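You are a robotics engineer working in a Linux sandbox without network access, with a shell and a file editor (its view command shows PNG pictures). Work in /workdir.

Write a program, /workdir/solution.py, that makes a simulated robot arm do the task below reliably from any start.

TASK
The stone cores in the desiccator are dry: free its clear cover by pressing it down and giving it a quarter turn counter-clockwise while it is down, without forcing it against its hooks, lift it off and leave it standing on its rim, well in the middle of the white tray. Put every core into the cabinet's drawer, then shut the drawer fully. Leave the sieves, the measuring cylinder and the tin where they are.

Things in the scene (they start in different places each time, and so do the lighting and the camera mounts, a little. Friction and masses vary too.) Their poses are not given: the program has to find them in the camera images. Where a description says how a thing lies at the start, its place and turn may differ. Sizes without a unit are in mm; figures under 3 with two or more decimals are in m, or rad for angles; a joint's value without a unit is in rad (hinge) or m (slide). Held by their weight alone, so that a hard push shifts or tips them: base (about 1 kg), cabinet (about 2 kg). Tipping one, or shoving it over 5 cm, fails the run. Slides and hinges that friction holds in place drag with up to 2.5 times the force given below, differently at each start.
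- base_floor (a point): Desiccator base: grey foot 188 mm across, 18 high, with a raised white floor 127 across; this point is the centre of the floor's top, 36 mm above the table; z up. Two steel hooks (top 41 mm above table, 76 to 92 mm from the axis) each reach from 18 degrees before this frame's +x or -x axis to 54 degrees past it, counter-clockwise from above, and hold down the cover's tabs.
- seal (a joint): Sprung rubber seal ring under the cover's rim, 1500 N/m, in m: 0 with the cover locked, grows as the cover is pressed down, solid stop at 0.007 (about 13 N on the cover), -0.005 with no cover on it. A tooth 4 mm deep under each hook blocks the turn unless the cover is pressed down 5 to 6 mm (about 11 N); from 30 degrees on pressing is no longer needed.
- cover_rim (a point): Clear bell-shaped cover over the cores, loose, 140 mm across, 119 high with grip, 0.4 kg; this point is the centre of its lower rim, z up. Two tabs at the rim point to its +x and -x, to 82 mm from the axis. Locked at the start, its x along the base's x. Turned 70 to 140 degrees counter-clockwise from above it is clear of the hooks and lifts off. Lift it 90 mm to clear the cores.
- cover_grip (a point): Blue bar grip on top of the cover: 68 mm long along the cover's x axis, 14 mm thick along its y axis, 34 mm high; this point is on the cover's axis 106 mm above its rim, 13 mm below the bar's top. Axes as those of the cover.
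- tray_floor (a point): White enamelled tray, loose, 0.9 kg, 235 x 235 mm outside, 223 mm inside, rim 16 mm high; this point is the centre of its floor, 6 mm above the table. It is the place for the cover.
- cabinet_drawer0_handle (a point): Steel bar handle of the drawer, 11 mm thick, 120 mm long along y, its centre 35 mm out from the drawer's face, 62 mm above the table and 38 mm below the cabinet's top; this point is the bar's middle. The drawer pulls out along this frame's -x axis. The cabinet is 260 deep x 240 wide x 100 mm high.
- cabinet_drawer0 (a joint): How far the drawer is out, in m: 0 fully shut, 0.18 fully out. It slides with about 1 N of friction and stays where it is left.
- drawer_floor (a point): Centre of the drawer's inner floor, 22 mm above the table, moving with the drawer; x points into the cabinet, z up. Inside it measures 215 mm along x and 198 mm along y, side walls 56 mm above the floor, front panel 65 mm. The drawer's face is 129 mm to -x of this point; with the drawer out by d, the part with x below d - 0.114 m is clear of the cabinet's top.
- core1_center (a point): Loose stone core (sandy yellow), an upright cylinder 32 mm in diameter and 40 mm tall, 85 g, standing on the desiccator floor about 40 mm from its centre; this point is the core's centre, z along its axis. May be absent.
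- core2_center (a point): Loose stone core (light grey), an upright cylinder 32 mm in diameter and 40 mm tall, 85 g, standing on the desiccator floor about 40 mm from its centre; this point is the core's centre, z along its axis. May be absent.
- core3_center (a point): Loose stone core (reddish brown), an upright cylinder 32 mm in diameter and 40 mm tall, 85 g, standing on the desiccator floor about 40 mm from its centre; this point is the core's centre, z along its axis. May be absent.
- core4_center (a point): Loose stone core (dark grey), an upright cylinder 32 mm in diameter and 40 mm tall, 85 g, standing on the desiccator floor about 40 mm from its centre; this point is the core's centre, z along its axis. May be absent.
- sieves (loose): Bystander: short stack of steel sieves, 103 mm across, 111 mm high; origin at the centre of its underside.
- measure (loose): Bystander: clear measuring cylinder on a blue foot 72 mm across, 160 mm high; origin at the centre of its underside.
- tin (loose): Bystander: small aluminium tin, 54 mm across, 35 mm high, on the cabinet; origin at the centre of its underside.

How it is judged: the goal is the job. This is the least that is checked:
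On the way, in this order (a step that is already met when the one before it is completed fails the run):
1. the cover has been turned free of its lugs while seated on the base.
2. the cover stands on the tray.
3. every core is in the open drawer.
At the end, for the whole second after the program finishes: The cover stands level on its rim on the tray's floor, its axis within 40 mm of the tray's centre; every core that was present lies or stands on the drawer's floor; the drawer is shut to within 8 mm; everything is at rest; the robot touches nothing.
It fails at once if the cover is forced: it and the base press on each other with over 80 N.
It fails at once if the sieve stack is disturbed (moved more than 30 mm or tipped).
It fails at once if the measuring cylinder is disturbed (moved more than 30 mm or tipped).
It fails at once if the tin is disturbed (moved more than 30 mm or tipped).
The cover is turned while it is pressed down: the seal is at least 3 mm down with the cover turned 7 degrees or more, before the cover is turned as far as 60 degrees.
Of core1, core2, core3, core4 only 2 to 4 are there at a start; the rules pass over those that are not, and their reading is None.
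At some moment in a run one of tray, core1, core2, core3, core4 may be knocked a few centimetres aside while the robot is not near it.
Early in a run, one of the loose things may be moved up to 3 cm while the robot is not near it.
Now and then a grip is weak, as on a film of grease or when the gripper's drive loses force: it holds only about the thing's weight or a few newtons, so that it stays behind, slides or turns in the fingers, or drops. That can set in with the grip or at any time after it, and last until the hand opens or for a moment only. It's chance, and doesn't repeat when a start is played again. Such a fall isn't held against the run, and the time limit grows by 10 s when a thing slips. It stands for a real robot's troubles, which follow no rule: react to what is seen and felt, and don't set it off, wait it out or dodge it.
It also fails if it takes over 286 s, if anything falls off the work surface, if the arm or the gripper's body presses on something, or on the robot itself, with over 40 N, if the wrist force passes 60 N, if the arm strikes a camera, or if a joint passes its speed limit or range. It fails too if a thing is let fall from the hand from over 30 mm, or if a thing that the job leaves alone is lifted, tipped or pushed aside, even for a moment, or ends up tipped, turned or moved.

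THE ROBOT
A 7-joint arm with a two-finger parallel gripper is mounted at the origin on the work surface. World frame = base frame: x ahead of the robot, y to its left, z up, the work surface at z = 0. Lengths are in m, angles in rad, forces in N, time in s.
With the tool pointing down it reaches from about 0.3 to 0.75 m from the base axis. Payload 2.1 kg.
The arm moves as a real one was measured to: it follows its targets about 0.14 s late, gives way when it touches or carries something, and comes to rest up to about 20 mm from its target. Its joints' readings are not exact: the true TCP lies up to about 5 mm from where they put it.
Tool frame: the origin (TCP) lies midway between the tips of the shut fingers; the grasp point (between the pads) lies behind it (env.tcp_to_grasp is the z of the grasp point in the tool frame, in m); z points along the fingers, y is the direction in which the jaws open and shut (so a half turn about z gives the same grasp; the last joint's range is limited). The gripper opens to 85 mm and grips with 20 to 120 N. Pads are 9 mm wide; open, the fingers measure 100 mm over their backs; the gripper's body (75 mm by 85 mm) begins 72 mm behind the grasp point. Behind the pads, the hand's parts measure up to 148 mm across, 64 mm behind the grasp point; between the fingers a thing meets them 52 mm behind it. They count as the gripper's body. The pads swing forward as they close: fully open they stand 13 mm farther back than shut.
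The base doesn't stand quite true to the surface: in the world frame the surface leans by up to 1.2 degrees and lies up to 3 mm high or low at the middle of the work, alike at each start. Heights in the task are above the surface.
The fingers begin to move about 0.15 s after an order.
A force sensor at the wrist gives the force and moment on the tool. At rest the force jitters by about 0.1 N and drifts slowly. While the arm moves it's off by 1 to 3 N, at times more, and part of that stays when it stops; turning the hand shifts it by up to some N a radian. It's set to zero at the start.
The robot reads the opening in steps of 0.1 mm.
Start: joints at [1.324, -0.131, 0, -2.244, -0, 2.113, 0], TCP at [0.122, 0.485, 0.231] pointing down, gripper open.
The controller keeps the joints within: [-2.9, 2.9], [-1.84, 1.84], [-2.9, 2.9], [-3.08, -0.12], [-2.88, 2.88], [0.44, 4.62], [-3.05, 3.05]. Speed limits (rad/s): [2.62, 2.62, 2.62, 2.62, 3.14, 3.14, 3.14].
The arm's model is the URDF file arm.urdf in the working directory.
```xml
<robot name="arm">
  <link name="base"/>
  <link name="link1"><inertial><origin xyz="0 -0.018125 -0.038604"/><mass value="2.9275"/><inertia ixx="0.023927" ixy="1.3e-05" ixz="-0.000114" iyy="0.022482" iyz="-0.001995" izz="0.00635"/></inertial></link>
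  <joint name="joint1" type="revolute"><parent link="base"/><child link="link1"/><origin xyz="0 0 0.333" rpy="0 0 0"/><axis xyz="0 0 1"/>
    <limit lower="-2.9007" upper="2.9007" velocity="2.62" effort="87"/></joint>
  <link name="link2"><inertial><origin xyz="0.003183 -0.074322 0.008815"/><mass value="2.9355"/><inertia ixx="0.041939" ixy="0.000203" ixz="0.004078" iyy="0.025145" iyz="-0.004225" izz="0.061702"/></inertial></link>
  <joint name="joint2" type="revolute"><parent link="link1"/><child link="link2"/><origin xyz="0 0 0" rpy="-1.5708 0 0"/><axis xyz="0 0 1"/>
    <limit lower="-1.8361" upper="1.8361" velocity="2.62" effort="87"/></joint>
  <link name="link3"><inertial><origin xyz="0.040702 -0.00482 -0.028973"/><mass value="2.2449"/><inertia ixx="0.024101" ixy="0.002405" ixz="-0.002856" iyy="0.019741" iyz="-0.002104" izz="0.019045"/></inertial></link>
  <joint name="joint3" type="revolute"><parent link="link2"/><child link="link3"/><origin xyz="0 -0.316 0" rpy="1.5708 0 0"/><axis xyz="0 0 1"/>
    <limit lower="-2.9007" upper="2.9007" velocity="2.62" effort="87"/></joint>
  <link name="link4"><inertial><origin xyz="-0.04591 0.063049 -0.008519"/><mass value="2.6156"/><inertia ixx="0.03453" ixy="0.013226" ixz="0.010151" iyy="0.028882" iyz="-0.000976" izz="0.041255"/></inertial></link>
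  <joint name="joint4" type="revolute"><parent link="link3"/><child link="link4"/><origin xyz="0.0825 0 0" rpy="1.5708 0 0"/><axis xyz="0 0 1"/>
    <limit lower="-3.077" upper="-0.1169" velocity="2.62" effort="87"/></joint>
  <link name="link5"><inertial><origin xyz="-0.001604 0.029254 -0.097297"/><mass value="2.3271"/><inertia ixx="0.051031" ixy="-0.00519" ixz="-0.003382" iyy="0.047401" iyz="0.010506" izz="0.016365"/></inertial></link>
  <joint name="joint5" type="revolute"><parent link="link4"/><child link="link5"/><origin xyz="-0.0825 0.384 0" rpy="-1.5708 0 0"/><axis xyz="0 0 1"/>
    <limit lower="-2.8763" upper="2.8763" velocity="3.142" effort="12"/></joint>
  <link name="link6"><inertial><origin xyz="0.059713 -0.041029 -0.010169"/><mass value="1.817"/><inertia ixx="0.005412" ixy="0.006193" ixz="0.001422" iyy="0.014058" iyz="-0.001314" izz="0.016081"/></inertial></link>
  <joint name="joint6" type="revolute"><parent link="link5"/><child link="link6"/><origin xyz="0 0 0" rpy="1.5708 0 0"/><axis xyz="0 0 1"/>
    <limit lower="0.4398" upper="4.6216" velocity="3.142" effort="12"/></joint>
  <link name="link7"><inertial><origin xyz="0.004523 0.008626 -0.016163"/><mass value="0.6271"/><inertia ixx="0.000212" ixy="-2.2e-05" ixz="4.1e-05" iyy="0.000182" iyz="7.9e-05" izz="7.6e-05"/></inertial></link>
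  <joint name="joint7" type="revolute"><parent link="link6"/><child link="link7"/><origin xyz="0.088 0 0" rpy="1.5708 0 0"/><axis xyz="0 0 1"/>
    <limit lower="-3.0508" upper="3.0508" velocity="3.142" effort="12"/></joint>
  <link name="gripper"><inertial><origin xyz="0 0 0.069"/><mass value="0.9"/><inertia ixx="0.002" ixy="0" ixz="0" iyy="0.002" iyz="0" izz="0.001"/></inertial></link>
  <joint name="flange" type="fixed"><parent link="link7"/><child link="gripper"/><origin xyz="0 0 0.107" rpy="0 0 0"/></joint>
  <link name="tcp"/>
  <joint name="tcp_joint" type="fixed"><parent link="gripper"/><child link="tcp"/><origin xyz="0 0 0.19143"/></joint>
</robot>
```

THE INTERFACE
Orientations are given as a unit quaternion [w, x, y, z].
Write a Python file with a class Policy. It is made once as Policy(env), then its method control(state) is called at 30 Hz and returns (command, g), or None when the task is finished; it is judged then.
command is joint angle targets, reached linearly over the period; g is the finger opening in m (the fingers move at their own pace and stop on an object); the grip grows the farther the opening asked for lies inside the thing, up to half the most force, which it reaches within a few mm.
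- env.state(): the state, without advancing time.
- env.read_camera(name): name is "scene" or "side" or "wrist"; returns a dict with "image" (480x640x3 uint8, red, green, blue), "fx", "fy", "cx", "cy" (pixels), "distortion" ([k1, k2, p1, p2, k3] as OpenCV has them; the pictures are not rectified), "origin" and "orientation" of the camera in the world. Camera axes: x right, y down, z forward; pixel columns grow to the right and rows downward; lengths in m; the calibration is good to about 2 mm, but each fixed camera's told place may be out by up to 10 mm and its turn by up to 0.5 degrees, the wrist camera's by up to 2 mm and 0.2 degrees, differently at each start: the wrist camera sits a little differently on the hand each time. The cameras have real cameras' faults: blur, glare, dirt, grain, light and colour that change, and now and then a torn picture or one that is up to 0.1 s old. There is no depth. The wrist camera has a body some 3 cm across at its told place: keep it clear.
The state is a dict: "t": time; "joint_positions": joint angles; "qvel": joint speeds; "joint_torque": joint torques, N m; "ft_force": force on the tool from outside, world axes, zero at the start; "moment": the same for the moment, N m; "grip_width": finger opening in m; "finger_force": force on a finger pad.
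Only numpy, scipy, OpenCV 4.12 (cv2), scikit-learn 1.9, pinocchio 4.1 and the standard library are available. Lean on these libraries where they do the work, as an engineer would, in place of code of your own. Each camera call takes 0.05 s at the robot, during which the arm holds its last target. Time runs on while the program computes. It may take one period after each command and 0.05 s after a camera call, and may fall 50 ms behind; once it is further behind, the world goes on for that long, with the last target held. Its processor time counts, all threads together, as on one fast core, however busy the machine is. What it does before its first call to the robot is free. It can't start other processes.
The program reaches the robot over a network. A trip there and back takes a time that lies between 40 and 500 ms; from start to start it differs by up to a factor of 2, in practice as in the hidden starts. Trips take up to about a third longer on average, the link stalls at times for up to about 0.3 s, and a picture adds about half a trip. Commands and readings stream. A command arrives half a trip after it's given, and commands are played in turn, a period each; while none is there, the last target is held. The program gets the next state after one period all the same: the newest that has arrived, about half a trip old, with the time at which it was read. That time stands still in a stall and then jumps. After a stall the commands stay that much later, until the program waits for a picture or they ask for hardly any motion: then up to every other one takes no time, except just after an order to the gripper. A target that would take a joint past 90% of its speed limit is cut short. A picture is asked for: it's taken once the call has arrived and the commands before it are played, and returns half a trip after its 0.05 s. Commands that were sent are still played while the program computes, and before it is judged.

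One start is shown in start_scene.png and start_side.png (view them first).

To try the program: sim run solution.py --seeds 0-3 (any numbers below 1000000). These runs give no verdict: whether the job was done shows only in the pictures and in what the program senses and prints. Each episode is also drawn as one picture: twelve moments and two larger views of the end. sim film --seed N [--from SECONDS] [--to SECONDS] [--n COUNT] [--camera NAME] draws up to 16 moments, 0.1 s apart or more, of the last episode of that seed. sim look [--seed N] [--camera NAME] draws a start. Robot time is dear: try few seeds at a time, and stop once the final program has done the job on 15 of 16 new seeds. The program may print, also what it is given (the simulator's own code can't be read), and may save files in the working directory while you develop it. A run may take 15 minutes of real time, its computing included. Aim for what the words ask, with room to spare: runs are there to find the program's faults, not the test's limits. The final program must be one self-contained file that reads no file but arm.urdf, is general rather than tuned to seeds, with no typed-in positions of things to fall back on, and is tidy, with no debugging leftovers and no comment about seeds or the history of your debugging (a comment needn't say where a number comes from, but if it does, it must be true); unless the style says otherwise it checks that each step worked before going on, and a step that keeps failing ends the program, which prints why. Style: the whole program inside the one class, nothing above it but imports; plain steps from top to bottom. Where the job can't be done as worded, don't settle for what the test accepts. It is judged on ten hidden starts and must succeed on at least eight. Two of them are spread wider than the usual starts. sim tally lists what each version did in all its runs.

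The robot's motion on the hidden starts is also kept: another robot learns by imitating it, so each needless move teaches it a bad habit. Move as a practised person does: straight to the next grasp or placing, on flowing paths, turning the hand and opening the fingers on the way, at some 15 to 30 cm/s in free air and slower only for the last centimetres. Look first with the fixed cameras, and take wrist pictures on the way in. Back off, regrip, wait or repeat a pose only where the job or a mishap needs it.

View /workdir/start_scene.png

View /workdir/start_side.png

```bash
cd /workdir; ls -la; sim --help; sim run --help; sim look --help; sim film --help; nproc; python -V; cat arm.urdf | tail -8
```

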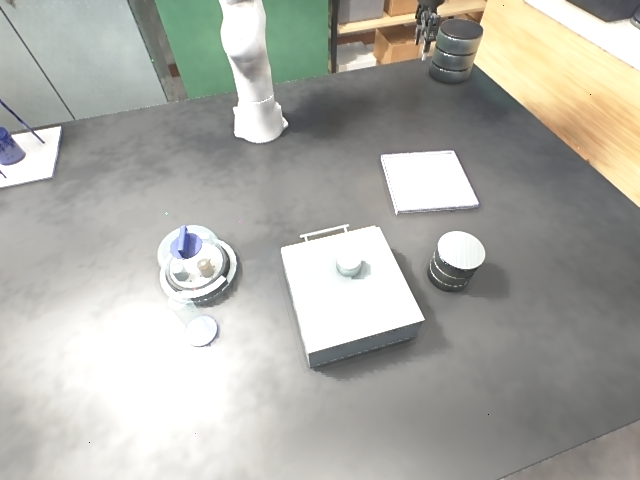

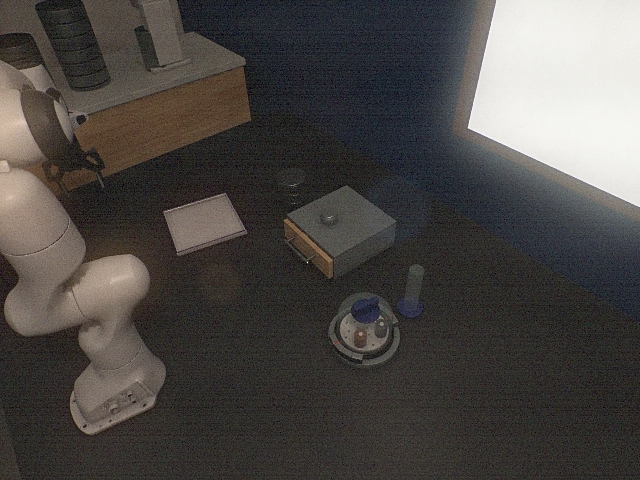

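```text
total 880
drwxr-xr-x  3 agent agent   4096 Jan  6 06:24 .
drwxr-xr-x 23 root  root    4096 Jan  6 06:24 ..
-rw-r--r--  1 agent agent   3549 Jan  1  1970 arm.urdf
drwxr-xr-x  2 agent agent   4096 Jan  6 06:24 pics
-rw-r--r--  1 agent agent 267281 Jan  1  1970 start_scene.png
-rw-r--r--  1 agent agent 610745 Jan  1  1970 start_side.png
usage: sim [-h] {run,look,film,tally} ...

positional arguments:
  {run,look,film,tally}

options:
  -h, --help            show this help message and exit
usage: sim run [-h] [--seeds SEEDS] [--film] program

positional arguments:
  program

options:
  -h, --help     show this help message and exit
  --seeds SEEDS
  --film
usage: sim look [-h] [--seed SEED] [--camera CAMERA]

options:
  -h, --help       show this help message and exit
  --seed SEED
  --camera CAMERA
usage: sim film [-h] [--seed SEED] [--from START] [--to STOP] [--n N]
                [--camera CAMERA]

options:
  -h, --help       show this help message and exit
  --seed SEED
  --from START
  --to STOP
  --n N
  --camera CAMERA
4
Python 3.13.15
  <link name="link7"><inertial><origin xyz="0.004523 0.008626 -0.016163"/><mass value="0.6271"/><inertia ixx="0.000212" ixy="-2.2e-05" ixz="4.1e-05" iyy="0.000182" iyz="7.9e-05" izz="7.6e-05"/></inertial></link>
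  <joint name="joint7" type="revolute"><parent link="link6"/><child link="link7"/><origin xyz="0.088 0 0" rpy="1.5708 0 0"/><axis xyz="0 0 1"/>
    <limit lower="-3.0508" upper="3.0508" velocity="3.142" effort="12"/></joint>
  <link name="gripper"><inertial><origin xyz="0 0 0.069"/><mass value="0.9"/><inertia ixx="0.002" ixy="0" ixz="0" iyy="0.002" iyz="0" izz="0.001"/></inertial></link>
  <joint name="flange" type="fixed"><parent link="link7"/><child link="gripper"/><origin xyz="0 0 0.107" rpy="0 0 0"/></joint>
  <link name="tcp"/>
  <joint name="tcp_joint" type="fixed"><parent link="gripper"/><child link="tcp"/><origin xyz="0 0 0.19143"/></joint>
</robot>
```

```bash
cd /workdir; for s in 1 2 3; do sim look --seed $s; done; sim look --seed 1 --camera wrist; ls -la pics; sim tally; python -c "import matplotlib; print('mpl')"; python -c "import PIL; print('pil')"; pip list 2>/dev/null
```

```text
picture: /workdir/pics/look_1.png
picture: /workdir/pics/look_2.png
picture: /workdir/pics/look_3.png
picture: /workdir/pics/look_4.png
total 1284
drwxr-xr-x 2 agent agent   4096 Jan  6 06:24 .
drwxr-xr-x 3 agent agent   4096 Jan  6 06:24 ..
-rw-r--r-- 1 agent agent 333301 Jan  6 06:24 look_1.png
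-rw-r--r-- 1 agent agent 285112 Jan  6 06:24 look_2.png
-rw-r--r-- 1 agent agent 276581 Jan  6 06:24 look_3.png
-rw-r--r-- 1 agent agent 402862 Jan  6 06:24 look_4.png
no runs yet
pil
Traceback (most recent call last):
  File "<string>", line 1, in <module>
    import matplotlib; print('mpl')
    ^^^^^^^^^^^^^^^^^
ModuleNotFoundError: No module named 'matplotlib'
```

View /workdir/pics/look_1.png

View /workdir/pics/look_2.png

View /workdir/pics/look_3.png

View /workdir/pics/look_4.png

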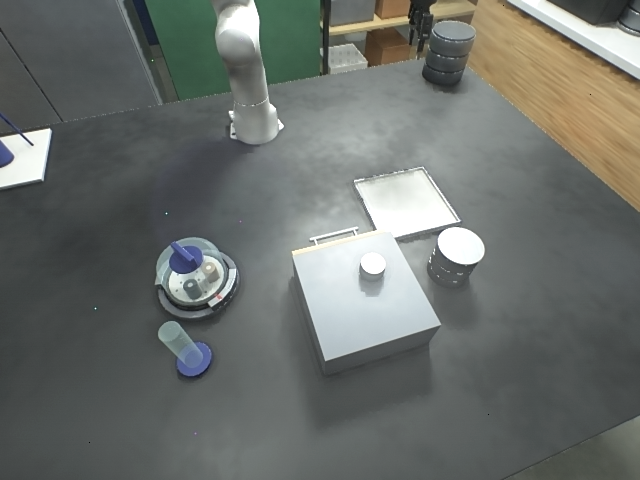

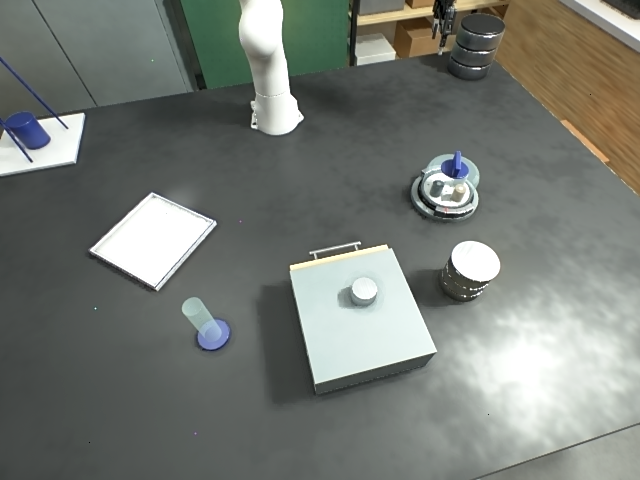

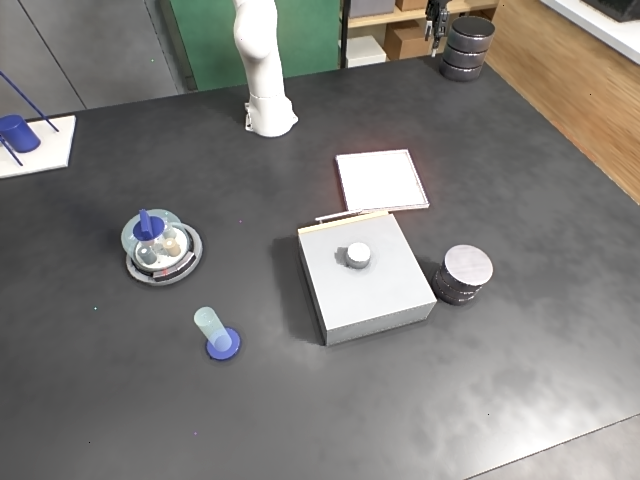

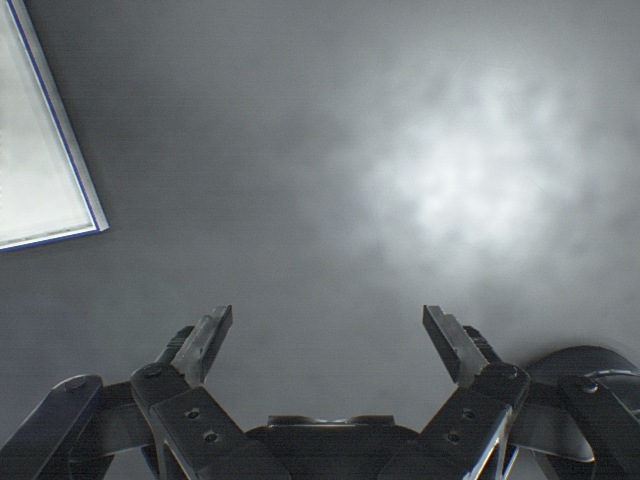

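```bash
cd /workdir; mkdir -p dev data; cat > dev/cap.py <<'E'
import numpy as np, pickle, os, time
class Policy:
    def __init__(s, env):
        s.env=env
        print([a for a in dir(env) if not a.startswith('_')], env.tcp_to_grasp)
    def control(s, st):
        d={'st':st}
        for n in ['scene','side','wrist','scene','side']:
            d.setdefault(n,[]).append(s.env.read_camera(n)); print(n, s.env.state()['t'])
        for n in ['scene','side','wrist']:
            print({k:v for k,v in d[n][0].items() if k!='image'})
        print(st)
        pickle.dump(d,open('/workdir/data/cap_%d.pkl'%time.time_ns(),'wb'))
        return None
E
time sim run dev/cap.py --seeds 0-1; ls data pics
```

```text
seed 0: ran (1.86 s)
  peaks (forces smoothed over 0.04 s; joint_speed as a share of its limit): {'wrist_N': 0.05, 'joint_speed': 0.0}
  printed:
    ['Unreachable', 'read_camera', 'state', 'tcp_to_grasp'] -0.0187
    scene 0.1
    side 0.2083
    wrist 0.3167
    scene 0.4333
    side 0.5417
    {'fx': 348.66666666666663, 'fy': 348.66666666666663, 'cx': 319.8333333333333, 'cy': 239.83333333333334, 'distortion': array([0., 0., 0., 0., 0.]), 'origin': array([ 1.04338375, -0.10333529,  0.78051311]), 'orientation': array([-0.23753542,  0.76200337,  0.57298948, -0.18603987])}
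    {'fx': 432.1133333333333, 'fy': 431.56666666666666, 'cx': 324.15333333333336, 'cy': 239.78666666666666, 'distortion': array([-0.0562 ,  0.06441,  0.0006 ,  0.00081, -0.02084]), 'origin': array([ 0.07598045, -0.70250873,  0.95791604]), 'orientation': array([-0.36835312,  0.87682524, -0.28477159,  0.11999423])}
    {'fx': 386.78, 'fy': 386.3, 'cx': 323.41, 'cy': 243.35, 'distortion': array([-0.05493,  0.06503,  0.00039,  0.0004 , -0.02088]), 'origin': array([0.10573893, 0.41004547, 0.40260172]), 'orientation': array([0.01713739, 0.12147018, 0.98349897, 0.13297025])}
    {'t': 0.0, 'joint_positions': array([ 1.32398759e+00, -1.31496288e-01,  2.40357781e-05, -2.24483175e+00,
           -1.62485960e-07,  2.11244140e+00,  2.37219318e-05]), 'qvel': array([-1.32458100e-03, -6.94116149e-04, -1.18057155e-03, -3.94290215e-04,
            6.24577332e-04,  2.16361137e-03, -2.53939754e-05]), 'joint_torque': array([ -0.25354019, -25.77218868,  -0.40515901,  23.49950131,
             0.6872068 ,   2.50215603,  -0.06776486]), 'ft_force': array([0., 0., 0.]), 'moment': array([-0.00312758, -0.00202303, -0.00470438]), 'finger_force': 0.0, 'grip_width': 0.085358}
seed 1: ran (1.97 s)
  peaks (forces smoothed over 0.04 s; joint_speed as a share of its limit): {'wrist_N': 0.05, 'joint_speed': 0.0}
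  printed:
    ['Unreachable', 'read_camera', 'state', 'tcp_to_grasp'] -0.0187
    scene 0.1083
    side 0.2417
    wrist 0.3833
    scene 0.5167
    side 0.65
    {'fx': 348.66666666666663, 'fy': 348.66666666666663, 'cx': 319.8333333333333, 'cy': 239.83333333333334, 'distortion': array([0., 0., 0., 0., 0.]), 'origin': array([ 1.04778988, -0.12642478,  0.74013626]), 'orientation': array([-0.25488347,  0.7736832 ,  0.54877048, -0.1878821 ])}
    {'fx': 432.1133333333333, 'fy': 431.56666666666666, 'cx': 324.15333333333336, 'cy': 239.78666666666666, 'distortion': array([-0.0562 ,  0.06441,  0.0006 ,  0.00081, -0.02084]), 'origin': array([ 0.07550657, -0.68802648,  0.97368967]), 'orientation': array([-0.36454275,  0.87383747, -0.30110439,  0.11337022])}
    {'fx': 386.78, 'fy': 386.3, 'cx': 323.41, 'cy': 243.35, 'distortion': array([-0.05493,  0.06503,  0.00039,  0.0004 , -0.02088]), 'origin': array([0.10573877, 0.41004558, 0.4026006 ]), 'orientation': array([0.01713743, 0.1214703 , 0.98349895, 0.13297025])}
    {'t': 0.0, 'joint_positions': array([ 1.32400280e+00, -1.31482351e-01,  2.82723096e-06, -2.24484689e+00,
            4.13351418e-06,  2.11248162e+00, -6.33728032e-06]), 'qvel': array([-0.00112233, -0.00018048,  0.00145814,  0.0008022 ,  0.00079819,
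            0.00111379,  0.00037085]), 'joint_torque': array([ -0.25263409, -25.76544645,  -0.40191777,  23.50752718,
             0.69321269,   2.50474552,  -0.06787043]), 'ft_force': array([0., 0., 0.]), 'moment': array([ 0.00464233, -0.01062143,  0.00314246]), 'finger_force': 0.0, 'grip_width': 0.085358}
2 run
data:
cap_1799216707864807238.pkl
cap_1799216708759322235.pkl

pics:
look_1.png
look_2.png
look_3.png
look_4.png

real	0m8.922s
user	0m0.037s
sys	0m0.015s
```

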